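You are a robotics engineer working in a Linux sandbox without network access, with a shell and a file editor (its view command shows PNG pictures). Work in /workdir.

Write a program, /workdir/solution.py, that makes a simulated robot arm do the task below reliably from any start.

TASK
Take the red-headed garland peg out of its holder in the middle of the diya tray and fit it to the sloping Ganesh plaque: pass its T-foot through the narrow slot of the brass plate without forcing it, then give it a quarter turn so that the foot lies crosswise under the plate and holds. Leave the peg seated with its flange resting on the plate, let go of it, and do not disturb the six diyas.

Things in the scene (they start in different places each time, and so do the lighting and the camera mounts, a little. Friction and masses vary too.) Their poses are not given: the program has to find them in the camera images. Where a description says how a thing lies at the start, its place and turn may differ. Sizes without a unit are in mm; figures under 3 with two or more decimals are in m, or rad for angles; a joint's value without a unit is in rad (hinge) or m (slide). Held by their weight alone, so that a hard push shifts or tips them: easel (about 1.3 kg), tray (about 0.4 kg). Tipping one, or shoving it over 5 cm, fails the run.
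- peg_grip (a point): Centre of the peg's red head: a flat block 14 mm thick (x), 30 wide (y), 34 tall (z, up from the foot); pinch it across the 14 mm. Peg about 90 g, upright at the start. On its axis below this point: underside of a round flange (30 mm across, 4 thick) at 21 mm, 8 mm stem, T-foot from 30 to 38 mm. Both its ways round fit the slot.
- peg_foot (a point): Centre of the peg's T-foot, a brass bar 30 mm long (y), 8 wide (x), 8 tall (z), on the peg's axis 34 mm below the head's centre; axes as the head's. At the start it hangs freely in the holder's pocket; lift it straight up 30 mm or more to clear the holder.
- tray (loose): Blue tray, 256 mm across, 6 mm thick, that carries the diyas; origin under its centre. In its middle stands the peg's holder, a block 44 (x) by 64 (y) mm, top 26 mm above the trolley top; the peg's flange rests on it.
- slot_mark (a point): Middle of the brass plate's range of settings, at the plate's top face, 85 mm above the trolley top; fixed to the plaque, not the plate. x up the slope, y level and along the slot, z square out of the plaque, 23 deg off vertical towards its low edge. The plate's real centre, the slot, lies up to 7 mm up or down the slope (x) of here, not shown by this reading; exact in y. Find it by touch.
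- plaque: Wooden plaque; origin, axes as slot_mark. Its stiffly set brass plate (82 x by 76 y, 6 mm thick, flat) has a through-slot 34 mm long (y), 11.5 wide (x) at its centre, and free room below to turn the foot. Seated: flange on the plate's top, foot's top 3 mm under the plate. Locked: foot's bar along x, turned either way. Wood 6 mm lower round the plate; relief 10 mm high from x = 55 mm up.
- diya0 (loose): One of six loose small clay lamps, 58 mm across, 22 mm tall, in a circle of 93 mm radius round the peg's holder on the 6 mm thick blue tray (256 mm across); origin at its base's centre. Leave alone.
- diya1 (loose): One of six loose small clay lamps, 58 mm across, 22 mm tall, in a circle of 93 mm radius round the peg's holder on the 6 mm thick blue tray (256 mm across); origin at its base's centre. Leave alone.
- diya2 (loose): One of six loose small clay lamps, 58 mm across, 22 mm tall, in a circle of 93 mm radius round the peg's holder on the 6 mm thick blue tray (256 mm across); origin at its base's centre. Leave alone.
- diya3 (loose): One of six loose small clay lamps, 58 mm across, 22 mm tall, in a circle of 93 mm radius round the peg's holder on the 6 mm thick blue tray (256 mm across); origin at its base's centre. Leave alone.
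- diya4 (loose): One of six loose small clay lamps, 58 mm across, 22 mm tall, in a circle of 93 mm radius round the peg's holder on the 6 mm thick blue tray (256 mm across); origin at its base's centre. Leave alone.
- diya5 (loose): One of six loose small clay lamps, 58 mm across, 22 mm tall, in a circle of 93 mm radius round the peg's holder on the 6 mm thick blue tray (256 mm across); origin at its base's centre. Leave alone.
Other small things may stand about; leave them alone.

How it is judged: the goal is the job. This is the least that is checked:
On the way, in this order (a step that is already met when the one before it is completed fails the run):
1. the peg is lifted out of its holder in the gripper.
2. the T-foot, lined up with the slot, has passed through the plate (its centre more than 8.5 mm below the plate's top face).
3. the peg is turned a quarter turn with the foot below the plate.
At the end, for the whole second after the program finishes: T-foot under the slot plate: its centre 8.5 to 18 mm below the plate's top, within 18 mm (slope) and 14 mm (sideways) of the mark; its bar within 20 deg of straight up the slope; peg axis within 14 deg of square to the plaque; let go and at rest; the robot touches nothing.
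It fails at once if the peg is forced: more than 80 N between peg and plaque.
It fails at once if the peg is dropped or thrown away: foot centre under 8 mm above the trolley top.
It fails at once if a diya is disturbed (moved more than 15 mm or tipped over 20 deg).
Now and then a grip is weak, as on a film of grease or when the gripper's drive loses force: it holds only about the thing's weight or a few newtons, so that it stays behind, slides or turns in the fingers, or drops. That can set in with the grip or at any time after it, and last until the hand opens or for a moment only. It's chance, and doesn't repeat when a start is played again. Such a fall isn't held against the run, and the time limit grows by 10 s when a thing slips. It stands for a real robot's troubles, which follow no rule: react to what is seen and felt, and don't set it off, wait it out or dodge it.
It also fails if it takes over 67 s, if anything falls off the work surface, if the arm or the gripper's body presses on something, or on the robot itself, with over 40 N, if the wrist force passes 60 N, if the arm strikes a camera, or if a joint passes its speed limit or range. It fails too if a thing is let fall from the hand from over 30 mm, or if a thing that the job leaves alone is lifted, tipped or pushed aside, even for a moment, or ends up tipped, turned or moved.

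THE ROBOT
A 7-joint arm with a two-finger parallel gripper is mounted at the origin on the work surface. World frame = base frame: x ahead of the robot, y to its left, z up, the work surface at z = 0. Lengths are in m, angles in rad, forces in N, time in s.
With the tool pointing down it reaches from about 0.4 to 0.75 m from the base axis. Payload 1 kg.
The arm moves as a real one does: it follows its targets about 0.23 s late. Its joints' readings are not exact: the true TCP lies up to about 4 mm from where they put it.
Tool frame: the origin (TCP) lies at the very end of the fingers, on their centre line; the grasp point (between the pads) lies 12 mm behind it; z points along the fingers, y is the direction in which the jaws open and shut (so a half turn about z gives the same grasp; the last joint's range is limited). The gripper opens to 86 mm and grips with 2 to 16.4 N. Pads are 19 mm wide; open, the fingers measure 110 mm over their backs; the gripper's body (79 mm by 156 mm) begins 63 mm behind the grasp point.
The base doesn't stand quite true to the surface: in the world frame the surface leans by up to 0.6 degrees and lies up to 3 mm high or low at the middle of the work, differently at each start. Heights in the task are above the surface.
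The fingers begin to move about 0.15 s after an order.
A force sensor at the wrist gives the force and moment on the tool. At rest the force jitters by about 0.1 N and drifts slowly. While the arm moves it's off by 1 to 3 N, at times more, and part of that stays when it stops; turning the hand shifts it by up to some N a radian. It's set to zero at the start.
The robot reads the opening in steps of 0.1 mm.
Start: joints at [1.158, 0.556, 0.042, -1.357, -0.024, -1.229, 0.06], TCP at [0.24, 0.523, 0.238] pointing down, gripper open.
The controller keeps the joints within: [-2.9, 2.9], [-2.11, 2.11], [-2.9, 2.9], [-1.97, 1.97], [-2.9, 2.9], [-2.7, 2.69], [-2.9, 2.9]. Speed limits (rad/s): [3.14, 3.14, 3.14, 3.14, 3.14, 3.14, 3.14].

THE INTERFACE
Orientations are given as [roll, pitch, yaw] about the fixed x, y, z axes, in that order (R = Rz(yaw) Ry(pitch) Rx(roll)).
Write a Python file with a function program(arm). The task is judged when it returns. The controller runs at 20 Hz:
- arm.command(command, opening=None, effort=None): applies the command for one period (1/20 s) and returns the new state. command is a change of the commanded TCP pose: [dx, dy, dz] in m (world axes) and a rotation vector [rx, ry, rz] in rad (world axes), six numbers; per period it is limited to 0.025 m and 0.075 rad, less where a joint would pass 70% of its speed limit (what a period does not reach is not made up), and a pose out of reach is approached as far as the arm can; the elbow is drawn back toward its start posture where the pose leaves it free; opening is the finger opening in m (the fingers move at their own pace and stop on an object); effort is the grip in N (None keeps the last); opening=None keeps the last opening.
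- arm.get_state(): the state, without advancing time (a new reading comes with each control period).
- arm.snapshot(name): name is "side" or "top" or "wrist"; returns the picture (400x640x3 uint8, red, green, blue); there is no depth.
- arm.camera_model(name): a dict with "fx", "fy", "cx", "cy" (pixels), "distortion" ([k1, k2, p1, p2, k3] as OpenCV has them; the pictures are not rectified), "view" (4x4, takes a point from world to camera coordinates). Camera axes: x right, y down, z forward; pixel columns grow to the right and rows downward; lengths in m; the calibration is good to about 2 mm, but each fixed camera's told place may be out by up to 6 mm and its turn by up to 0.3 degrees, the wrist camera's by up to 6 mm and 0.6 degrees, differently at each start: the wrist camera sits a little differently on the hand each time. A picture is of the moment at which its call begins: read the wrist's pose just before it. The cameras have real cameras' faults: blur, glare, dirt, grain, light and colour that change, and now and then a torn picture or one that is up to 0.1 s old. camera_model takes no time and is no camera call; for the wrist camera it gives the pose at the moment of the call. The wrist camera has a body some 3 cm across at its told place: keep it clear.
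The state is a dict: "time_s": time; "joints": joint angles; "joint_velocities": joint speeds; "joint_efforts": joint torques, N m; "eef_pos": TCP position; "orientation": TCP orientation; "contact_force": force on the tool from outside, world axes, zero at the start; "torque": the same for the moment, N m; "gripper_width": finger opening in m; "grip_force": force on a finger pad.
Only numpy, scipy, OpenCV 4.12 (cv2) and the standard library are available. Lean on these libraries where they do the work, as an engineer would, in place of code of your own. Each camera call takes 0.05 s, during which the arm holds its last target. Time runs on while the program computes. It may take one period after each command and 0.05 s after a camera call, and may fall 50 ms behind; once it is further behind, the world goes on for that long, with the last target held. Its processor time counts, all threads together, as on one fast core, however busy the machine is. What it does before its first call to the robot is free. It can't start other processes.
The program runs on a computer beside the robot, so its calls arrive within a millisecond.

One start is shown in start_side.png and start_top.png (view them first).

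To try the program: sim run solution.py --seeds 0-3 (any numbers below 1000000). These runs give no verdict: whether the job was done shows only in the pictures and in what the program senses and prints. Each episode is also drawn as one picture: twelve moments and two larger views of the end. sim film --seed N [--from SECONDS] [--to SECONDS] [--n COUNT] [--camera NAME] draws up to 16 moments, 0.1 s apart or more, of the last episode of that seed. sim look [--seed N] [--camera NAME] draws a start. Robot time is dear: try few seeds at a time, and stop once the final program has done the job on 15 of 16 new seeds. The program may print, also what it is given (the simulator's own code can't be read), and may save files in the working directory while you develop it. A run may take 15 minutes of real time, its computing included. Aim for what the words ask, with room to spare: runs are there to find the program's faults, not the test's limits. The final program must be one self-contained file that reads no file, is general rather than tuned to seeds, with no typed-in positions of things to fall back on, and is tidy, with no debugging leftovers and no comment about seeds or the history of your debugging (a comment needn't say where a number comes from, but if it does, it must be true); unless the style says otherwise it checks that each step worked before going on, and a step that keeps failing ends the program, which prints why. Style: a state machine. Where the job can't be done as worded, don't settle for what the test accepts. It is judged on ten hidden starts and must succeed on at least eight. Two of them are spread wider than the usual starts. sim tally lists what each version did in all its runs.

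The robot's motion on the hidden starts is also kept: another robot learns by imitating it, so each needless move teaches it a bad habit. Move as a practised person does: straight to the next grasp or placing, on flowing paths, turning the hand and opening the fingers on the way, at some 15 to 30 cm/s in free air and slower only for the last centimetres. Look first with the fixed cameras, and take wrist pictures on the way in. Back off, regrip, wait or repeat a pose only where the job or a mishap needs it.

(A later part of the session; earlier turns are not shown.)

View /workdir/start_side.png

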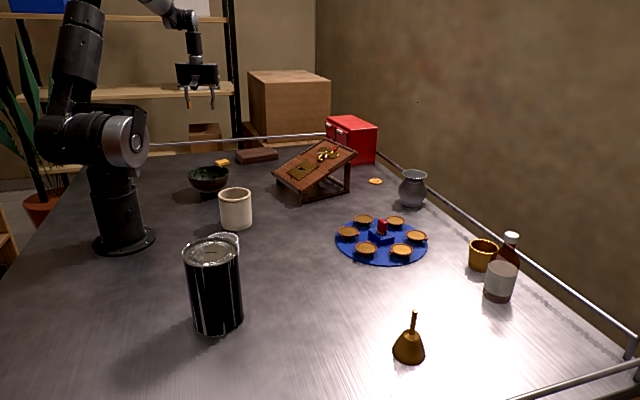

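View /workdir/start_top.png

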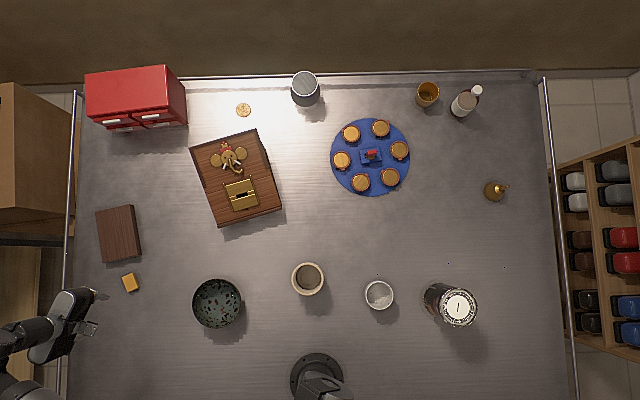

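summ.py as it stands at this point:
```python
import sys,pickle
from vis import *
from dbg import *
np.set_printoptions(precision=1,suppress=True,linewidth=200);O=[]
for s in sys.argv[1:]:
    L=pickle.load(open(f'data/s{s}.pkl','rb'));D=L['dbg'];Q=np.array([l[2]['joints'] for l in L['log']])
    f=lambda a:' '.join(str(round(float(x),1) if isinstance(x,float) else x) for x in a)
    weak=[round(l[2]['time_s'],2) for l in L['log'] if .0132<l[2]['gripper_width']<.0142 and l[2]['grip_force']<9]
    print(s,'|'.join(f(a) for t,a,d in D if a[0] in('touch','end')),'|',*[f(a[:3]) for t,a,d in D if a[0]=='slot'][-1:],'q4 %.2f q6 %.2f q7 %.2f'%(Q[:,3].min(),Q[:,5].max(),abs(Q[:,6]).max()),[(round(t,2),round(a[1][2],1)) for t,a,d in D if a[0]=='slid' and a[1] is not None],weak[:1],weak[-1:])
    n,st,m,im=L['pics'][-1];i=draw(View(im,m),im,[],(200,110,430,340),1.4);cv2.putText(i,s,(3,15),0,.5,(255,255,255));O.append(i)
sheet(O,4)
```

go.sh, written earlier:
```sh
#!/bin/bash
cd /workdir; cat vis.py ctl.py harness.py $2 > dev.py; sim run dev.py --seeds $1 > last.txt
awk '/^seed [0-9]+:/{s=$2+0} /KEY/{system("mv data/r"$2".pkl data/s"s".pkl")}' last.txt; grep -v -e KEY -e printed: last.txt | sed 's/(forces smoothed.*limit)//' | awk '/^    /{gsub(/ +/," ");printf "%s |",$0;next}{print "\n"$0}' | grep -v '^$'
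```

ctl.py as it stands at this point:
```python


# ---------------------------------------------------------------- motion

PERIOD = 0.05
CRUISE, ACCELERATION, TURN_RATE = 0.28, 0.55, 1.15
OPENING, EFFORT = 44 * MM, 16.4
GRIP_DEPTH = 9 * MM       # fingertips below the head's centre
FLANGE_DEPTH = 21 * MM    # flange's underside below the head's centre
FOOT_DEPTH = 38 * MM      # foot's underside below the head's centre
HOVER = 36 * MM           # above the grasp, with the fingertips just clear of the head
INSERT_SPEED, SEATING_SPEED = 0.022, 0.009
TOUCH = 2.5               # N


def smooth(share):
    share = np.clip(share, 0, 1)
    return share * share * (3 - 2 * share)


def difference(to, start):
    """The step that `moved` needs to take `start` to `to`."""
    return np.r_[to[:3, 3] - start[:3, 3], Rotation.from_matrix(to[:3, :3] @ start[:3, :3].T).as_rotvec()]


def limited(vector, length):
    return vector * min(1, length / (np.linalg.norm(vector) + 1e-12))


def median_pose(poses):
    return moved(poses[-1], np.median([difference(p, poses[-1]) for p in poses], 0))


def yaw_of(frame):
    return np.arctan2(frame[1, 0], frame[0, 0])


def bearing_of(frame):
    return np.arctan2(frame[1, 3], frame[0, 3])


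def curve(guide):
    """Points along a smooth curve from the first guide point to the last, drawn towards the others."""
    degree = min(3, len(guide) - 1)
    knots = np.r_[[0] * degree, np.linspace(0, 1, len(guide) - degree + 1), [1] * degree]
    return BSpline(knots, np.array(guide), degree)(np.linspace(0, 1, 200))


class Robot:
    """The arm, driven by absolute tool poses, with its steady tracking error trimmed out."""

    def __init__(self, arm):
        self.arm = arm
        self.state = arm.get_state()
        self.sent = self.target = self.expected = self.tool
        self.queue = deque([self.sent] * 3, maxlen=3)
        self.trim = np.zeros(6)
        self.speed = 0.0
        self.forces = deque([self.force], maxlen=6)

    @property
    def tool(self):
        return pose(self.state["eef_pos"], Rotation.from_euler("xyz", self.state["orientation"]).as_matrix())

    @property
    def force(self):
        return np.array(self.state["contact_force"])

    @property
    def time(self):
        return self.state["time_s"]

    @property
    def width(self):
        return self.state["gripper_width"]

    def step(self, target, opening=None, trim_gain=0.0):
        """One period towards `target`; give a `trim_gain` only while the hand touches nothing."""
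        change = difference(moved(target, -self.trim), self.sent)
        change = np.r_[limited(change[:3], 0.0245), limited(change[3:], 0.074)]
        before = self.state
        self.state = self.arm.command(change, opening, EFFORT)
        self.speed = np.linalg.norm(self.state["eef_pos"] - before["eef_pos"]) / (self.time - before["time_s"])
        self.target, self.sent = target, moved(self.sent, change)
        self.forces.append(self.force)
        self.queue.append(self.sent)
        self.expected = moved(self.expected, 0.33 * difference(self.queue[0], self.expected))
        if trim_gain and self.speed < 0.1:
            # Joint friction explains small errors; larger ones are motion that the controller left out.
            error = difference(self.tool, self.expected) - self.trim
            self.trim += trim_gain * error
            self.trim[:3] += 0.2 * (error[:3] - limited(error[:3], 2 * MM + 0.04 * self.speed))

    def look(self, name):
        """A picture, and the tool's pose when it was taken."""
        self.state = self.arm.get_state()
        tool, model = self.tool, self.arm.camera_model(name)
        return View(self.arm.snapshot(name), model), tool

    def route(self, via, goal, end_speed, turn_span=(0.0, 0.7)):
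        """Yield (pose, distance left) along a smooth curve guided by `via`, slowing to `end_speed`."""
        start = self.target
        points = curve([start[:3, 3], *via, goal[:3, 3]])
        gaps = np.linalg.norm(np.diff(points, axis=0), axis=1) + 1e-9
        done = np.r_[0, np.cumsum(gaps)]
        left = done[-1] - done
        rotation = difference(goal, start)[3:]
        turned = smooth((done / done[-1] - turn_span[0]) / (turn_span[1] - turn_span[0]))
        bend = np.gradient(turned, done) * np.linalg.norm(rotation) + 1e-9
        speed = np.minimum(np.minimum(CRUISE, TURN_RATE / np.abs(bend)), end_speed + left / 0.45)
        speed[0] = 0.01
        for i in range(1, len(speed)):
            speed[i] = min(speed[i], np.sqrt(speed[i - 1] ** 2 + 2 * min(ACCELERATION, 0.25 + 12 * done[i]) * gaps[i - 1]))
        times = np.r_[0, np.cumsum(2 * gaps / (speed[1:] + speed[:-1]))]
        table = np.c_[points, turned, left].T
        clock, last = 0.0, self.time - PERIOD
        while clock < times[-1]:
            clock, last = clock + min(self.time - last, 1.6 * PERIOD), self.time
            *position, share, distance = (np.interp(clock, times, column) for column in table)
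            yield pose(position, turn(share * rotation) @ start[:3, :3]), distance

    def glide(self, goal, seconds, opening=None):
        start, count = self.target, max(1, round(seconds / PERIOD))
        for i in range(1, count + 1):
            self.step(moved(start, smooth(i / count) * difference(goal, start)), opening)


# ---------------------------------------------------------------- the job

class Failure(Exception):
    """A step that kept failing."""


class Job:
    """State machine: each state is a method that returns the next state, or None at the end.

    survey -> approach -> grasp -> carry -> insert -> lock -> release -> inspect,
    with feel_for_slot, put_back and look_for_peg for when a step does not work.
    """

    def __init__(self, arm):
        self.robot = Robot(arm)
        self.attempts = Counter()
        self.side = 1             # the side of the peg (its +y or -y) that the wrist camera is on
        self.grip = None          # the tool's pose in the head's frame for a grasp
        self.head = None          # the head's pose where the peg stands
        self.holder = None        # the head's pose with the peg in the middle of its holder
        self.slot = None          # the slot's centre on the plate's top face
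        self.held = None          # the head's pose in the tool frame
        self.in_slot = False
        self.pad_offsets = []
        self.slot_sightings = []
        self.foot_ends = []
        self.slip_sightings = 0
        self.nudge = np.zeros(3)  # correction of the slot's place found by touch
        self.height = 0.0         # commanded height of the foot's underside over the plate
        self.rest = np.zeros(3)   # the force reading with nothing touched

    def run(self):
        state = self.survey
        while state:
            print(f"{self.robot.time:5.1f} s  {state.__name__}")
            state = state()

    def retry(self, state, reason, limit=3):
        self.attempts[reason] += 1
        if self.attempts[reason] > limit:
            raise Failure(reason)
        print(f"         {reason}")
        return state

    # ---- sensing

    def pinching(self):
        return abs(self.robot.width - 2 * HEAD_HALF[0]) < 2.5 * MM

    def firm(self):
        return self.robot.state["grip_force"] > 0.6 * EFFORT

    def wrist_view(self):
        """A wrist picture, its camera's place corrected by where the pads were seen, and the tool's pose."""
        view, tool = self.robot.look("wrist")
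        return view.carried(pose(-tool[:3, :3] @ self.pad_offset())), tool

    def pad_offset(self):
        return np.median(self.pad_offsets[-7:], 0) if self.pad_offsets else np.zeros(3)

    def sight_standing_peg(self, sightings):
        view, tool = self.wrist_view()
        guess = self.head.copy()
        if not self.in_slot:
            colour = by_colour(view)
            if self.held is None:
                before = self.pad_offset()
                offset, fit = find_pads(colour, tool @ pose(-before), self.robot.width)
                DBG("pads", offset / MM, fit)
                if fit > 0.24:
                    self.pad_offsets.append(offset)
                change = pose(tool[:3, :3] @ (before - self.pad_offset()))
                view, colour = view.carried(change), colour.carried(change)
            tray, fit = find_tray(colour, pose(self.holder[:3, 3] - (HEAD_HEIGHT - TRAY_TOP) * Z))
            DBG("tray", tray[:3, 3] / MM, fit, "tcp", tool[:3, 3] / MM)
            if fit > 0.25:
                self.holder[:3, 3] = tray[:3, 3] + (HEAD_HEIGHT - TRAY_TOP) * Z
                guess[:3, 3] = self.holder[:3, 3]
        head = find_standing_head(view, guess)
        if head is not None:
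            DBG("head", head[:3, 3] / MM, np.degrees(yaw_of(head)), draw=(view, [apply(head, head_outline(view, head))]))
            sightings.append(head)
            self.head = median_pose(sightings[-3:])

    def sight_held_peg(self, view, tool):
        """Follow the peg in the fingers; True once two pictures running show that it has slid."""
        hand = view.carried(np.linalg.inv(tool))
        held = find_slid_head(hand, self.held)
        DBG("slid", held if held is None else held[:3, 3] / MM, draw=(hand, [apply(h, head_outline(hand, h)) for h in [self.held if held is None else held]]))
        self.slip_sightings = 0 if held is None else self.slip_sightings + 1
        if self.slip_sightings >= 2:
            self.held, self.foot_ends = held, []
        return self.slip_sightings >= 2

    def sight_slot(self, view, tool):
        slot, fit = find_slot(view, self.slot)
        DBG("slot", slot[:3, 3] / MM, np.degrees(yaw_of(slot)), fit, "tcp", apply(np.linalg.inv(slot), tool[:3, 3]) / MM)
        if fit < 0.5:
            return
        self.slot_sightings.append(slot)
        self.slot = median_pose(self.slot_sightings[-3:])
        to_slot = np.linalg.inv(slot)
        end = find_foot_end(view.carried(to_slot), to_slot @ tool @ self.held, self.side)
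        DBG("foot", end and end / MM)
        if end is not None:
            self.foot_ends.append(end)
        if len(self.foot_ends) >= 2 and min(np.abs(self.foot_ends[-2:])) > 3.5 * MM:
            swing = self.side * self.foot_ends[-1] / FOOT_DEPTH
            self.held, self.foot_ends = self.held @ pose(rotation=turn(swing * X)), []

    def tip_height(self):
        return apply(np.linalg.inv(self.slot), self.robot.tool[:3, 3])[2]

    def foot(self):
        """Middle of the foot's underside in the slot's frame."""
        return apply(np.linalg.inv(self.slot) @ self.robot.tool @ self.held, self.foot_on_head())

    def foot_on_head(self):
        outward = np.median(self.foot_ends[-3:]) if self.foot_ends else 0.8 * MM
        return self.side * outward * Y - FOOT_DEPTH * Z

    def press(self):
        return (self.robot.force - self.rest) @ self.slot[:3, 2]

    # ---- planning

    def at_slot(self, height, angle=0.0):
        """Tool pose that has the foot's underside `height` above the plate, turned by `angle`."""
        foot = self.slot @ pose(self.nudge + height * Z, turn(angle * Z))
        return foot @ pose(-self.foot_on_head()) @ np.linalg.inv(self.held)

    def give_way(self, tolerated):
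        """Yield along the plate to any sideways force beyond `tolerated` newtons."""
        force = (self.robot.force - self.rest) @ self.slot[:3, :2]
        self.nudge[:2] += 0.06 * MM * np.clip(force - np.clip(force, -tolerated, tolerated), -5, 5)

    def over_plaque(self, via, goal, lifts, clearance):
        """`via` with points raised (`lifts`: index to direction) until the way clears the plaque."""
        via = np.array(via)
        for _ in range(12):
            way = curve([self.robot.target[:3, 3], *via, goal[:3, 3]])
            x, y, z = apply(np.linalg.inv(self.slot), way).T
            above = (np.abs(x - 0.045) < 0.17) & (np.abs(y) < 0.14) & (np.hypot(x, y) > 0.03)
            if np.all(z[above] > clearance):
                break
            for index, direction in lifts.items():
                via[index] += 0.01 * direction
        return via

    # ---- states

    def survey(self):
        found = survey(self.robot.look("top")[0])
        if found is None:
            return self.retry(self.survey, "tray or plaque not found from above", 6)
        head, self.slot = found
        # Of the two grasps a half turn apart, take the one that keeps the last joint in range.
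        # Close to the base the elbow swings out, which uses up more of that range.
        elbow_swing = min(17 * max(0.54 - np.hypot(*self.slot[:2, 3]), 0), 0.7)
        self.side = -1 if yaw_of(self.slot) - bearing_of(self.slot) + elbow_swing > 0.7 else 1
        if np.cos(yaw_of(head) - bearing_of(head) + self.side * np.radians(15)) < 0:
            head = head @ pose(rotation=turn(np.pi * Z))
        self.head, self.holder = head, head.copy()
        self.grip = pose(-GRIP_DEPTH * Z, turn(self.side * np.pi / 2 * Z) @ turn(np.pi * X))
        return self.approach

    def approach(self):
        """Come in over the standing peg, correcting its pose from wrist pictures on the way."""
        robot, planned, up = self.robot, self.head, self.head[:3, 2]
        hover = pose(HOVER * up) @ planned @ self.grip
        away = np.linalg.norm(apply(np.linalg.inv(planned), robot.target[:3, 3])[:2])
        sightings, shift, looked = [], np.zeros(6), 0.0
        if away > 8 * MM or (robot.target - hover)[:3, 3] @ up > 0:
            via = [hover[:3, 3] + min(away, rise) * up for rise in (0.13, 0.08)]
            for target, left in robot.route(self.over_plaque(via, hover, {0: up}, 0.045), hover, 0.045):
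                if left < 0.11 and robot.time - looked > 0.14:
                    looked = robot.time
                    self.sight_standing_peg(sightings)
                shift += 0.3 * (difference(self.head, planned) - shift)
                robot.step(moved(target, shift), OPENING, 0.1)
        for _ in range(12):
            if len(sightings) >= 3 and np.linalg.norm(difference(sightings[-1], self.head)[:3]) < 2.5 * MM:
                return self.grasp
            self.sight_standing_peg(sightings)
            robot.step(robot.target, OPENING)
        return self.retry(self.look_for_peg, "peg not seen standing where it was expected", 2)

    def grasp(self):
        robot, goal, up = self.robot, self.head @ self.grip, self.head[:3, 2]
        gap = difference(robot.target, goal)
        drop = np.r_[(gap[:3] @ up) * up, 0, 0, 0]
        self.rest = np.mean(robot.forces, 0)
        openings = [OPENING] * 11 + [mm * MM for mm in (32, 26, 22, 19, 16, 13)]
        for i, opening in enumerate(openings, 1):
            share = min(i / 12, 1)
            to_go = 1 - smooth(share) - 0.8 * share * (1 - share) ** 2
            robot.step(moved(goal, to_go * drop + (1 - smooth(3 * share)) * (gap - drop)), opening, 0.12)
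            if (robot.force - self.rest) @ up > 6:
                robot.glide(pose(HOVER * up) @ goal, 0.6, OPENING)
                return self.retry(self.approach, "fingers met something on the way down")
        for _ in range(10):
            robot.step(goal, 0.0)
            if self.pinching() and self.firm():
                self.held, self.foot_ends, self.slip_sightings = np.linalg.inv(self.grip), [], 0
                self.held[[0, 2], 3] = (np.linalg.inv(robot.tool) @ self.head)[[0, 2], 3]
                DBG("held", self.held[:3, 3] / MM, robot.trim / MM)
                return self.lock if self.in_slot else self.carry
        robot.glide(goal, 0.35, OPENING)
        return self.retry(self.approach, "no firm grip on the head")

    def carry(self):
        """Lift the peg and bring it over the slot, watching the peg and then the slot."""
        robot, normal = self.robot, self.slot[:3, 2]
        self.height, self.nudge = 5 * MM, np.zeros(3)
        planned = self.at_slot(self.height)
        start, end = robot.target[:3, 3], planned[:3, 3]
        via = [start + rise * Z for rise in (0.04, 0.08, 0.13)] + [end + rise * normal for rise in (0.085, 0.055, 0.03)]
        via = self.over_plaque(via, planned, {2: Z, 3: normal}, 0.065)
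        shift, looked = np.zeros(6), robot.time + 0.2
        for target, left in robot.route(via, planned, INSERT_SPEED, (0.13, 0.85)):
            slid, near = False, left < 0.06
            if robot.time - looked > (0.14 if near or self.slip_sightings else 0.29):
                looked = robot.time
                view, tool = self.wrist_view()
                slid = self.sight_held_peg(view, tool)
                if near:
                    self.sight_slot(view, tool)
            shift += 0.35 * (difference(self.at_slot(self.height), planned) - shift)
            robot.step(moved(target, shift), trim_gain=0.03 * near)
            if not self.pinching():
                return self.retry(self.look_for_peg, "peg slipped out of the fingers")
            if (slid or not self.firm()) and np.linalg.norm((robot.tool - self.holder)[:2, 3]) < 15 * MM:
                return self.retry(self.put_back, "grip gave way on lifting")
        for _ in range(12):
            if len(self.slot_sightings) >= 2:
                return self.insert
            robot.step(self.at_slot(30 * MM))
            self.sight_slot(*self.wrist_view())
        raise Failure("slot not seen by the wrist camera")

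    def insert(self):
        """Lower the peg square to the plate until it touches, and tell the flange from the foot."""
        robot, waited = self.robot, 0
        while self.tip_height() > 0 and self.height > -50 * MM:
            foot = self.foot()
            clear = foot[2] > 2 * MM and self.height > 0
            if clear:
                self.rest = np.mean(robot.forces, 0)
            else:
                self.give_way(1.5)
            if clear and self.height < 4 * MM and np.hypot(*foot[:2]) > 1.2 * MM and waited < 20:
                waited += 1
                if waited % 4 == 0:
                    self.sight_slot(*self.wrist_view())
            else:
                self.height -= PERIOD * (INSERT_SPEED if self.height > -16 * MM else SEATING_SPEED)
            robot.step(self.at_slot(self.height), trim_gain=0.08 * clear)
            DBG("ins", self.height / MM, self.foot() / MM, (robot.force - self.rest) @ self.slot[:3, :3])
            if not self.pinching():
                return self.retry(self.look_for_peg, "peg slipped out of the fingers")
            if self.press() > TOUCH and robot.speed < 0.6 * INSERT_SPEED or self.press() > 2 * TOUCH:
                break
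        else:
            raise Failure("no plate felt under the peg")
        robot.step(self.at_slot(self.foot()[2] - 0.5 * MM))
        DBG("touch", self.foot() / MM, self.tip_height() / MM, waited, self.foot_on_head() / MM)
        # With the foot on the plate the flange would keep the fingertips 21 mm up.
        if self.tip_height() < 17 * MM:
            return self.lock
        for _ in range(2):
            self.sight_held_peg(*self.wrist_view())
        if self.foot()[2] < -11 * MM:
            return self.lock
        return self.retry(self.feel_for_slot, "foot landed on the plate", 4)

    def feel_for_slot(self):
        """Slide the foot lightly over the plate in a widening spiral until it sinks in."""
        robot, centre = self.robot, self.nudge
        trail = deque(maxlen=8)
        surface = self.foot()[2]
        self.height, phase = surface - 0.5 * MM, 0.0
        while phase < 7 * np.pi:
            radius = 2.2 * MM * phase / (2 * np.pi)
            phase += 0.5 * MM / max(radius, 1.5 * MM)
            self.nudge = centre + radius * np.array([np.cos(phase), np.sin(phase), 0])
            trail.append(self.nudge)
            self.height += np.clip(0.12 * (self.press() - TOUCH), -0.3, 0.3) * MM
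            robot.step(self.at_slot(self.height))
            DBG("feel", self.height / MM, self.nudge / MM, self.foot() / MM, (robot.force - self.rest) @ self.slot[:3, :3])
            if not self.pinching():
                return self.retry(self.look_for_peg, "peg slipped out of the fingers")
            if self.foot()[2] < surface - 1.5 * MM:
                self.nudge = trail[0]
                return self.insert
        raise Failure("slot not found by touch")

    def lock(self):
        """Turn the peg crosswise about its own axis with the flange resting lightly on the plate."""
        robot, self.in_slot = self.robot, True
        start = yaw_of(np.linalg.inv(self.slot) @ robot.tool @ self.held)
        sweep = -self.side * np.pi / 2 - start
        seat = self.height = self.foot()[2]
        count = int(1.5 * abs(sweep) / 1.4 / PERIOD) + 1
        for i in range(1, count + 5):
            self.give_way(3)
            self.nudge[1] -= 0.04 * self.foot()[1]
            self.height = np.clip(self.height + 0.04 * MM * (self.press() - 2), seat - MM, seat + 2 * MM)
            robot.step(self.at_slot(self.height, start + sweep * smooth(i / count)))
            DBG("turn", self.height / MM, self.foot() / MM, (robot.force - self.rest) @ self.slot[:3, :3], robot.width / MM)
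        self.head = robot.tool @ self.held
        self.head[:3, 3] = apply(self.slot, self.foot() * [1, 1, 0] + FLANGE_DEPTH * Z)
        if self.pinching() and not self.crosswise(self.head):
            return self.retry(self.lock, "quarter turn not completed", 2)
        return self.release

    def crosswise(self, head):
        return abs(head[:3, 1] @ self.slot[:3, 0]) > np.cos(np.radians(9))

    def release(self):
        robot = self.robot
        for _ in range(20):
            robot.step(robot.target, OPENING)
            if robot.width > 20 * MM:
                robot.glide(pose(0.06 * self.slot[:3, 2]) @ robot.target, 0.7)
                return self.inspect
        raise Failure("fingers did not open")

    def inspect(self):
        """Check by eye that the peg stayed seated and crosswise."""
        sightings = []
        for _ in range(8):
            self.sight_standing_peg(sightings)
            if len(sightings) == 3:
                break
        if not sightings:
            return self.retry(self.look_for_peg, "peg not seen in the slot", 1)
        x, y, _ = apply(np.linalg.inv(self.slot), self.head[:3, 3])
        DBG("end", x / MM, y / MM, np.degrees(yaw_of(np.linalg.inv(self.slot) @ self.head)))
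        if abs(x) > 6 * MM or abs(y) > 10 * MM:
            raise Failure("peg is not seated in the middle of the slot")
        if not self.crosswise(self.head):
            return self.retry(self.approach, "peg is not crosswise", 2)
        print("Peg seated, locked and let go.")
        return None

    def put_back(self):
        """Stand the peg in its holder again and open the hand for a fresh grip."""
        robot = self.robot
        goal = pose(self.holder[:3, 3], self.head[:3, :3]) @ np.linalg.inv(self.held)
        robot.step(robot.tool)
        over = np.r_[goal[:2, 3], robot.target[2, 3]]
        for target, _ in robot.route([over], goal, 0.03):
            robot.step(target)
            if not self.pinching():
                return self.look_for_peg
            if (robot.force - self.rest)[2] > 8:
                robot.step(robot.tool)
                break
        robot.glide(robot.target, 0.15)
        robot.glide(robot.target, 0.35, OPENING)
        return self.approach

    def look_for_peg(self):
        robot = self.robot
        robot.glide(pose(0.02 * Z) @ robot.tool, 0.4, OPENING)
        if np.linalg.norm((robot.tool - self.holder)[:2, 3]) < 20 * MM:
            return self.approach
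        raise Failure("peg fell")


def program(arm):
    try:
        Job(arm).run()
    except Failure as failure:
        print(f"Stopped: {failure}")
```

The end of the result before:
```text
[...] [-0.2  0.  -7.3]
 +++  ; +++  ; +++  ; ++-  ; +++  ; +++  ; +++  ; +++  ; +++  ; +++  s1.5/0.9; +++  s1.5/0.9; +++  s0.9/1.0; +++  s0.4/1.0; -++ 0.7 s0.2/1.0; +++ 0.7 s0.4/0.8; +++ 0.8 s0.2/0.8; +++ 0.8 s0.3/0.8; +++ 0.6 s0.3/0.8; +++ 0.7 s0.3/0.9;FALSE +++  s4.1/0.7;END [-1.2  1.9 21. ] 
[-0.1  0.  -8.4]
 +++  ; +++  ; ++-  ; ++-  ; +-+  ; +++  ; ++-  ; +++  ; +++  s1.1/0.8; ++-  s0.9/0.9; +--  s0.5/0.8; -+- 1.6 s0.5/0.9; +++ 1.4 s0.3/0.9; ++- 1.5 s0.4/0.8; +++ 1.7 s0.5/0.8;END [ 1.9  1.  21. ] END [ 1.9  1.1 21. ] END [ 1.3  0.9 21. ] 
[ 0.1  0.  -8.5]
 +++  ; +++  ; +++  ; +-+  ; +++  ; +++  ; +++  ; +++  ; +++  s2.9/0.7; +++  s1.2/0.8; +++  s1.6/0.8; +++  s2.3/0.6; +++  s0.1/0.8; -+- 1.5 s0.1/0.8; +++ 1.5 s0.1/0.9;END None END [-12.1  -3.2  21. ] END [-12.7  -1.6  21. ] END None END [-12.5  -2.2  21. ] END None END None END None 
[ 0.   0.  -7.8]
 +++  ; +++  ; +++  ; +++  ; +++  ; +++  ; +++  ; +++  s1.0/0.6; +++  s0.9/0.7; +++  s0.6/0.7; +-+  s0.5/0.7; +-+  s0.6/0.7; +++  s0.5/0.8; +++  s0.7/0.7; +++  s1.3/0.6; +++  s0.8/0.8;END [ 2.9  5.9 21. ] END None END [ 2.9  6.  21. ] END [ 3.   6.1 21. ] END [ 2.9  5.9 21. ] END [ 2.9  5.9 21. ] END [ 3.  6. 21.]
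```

```bash
cd /workdir; sed -i 's/else 0.8 \* MM/else 1.3 * MM/' ctl.py; ./go.sh 20-27,123,157 | grep -v drawn; python3 summ.py 20 21 22 23 24 25 26 27 123 157
```

View /workdir/m.png

```text
seed 20: ran (14.0 s)
  peaks : {'wrist_N': 7.89, 'joint_speed': 0.37}
 0.0 s survey | 0.0 s approach | 3.0 s grasp | 4.0 s carry | 8.1 s insert | 9.7 s lock | 11.6 s release | 12.6 s inspect | Peg seated, locked and let go. |
seed 21: ran (13.45 s)
  peaks : {'wrist_N': 8.07, 'joint_speed': 0.35}
 0.0 s survey | 0.0 s approach | 3.6 s grasp | 4.7 s carry | 7.8 s insert | 9.2 s lock | 11.1 s release | 12.0 s inspect | Peg seated, locked and let go. |
seed 22: ran (13.05 s)
  peaks : {'wrist_N': 4.37, 'joint_speed': 0.42}
 0.0 s survey | 0.0 s approach | 3.2 s grasp | 4.2 s carry | 7.2 s insert | 8.8 s lock | 10.7 s release | 11.6 s inspect | Peg seated, locked and let go. |
seed 23: ran (10.55 s)
  peaks : {'wrist_N': 1.21, 'joint_speed': 0.19}
 0.0 s survey | 0.0 s approach | peg not seen standing where it was expected | 5.0 s look_for_peg | 5.3 s approach | peg not seen standing where it was expected | 7.1 s look_for_peg | 7.5 s approach | Stopped: peg not seen standing where it was expected |
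seed 24: ran (14.25 s)
  peaks : {'wrist_N': 9.06, 'joint_speed': 0.5}
 0.0 s survey | 0.0 s approach | 2.6 s grasp | 3.6 s carry | 6.8 s insert | 9.9 s lock | 11.8 s release | 12.8 s inspect | Peg seated, locked and let go. |
seed 25: ran (14.85 s)
  peaks : {'wrist_N': 9.22, 'joint_speed': 0.36}
 0.0 s survey | 0.0 s approach | 3.9 s grasp | 5.0 s carry | 8.4 s insert | foot landed on the plate | 9.1 s feel_for_slot | 9.8 s insert | 10.6 s lock | 12.4 s release | 13.4 s inspect | Peg seated, locked and let go. |
seed 26: ran (14.2 s)
  peaks : {'wrist_N': 9.76, 'joint_speed': 0.3}
 0.0 s survey | 0.0 s approach | 3.8 s grasp | 4.8 s carry | 8.0 s insert | 9.9 s lock | 11.8 s release | 12.8 s inspect | Peg seated, locked and let go. |
seed 27: ran (13.55 s)
  peaks : {'wrist_N': 9.85, 'joint_speed': 0.31}
 0.0 s survey | 0.0 s approach | 2.9 s grasp | 3.9 s carry | 7.3 s insert | 9.2 s lock | 11.2 s release | 12.1 s inspect | Peg seated, locked and let go. |
seed 123: ran (15.75 s)
  peaks : {'wrist_N': 2.43, 'joint_speed': 0.66}
 0.0 s survey | 0.0 s approach | 4.2 s grasp | 5.3 s carry | 8.4 s insert | Stopped: no plate felt under the peg |
seed 157: ran (15.25 s)
  peaks : {'wrist_N': 9.49, 'joint_speed': 0.47}
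 0.0 s survey | 0.0 s approach | 4.0 s grasp | 5.0 s carry | 8.3 s insert | 10.9 s lock | 12.8 s release | 13.8 s inspect | Peg seated, locked and let go. |
10 run
20 touch [  0.5  -0.  -17.6] 11.9 2 [  0.    0.6 -38. ]|end 0.7 -1.0 -89.3 | slot [ 539.7 -330.    85.8] 1.0 q4 -1.76 q6 -0.52 q7 2.49 [] [] []
21 touch [  0.4  -0.1 -16.1] 13.4 0 [  0.    1.3 -38. ]|end 0.3 -0.6 -91.1 | slot [692.8 134.7  84.1] -14.1 q4 -1.85 q6 -0.53 q7 1.80 [] [] []
22 touch [  0.2  -0.4 -18.4] 11.3 0 [  0.    0.8 -38. ]|end -0.6 -1.4 -90.5 | slot [ 658.8 -196.6   78.3] 5.7 q4 -1.70 q6 -0.51 q7 2.20 [(5.4, np.float64(14.0))] [] []
23  | q4 -1.59 q6 -1.04 q7 0.12 [] [] []
24 touch [  0.7   0.2 -22.6] 7.1 20 [  0.    1.6 -38. ]|end 0.7 -0.6 -91.3 | slot [528.2 -82.1  84.2] -1.7 q4 -1.96 q6 -0.28 q7 2.27 [] [] []
25 touch [ 0.6  0.7 -0.3] 29.4 0 [  0.    1.3 -38. ]|touch [ -1.   -1.6 -15.1] 14.6 0 [  0.    1.3 -38. ]|end 2.1 -0.4 -89.9 | slot [544.  227.3  86.7] -4.1 q4 -1.93 q6 -0.34 q7 2.05 [] [] []
26 touch [  0.9   0.7 -17.9] 11.8 7 [  0.    1.1 -38. ]|end 0.3 0.7 -92.9 | slot [528.2 215.   78.6] 7.3 q4 -1.93 q6 -0.23 q7 1.63 [] [] []
27 touch [  0.5  -0.1 -21.1] 8.7 0 [  0.    2.5 -38. ]|end -0.5 -0.7 -89.1 | slot [592.7 -96.1  89.3] -6.1 q4 -1.88 q6 -0.29 q7 1.69 [] [] []
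123  | slot [ 558.4 -177.5   96.8] -7.3 q4 -1.97 q6 -0.94 q7 2.90 [] [] []
157 touch [ -1.3  -0.1 -19.9] 9.0 16 [ -0.   -1.1 -38. ]|end 0.3 0.0 86.5 | slot [ 461.4 -176.3   82.3] -10.6 q4 -1.97 q6 -0.43 q7 1.54 [] [] []
```

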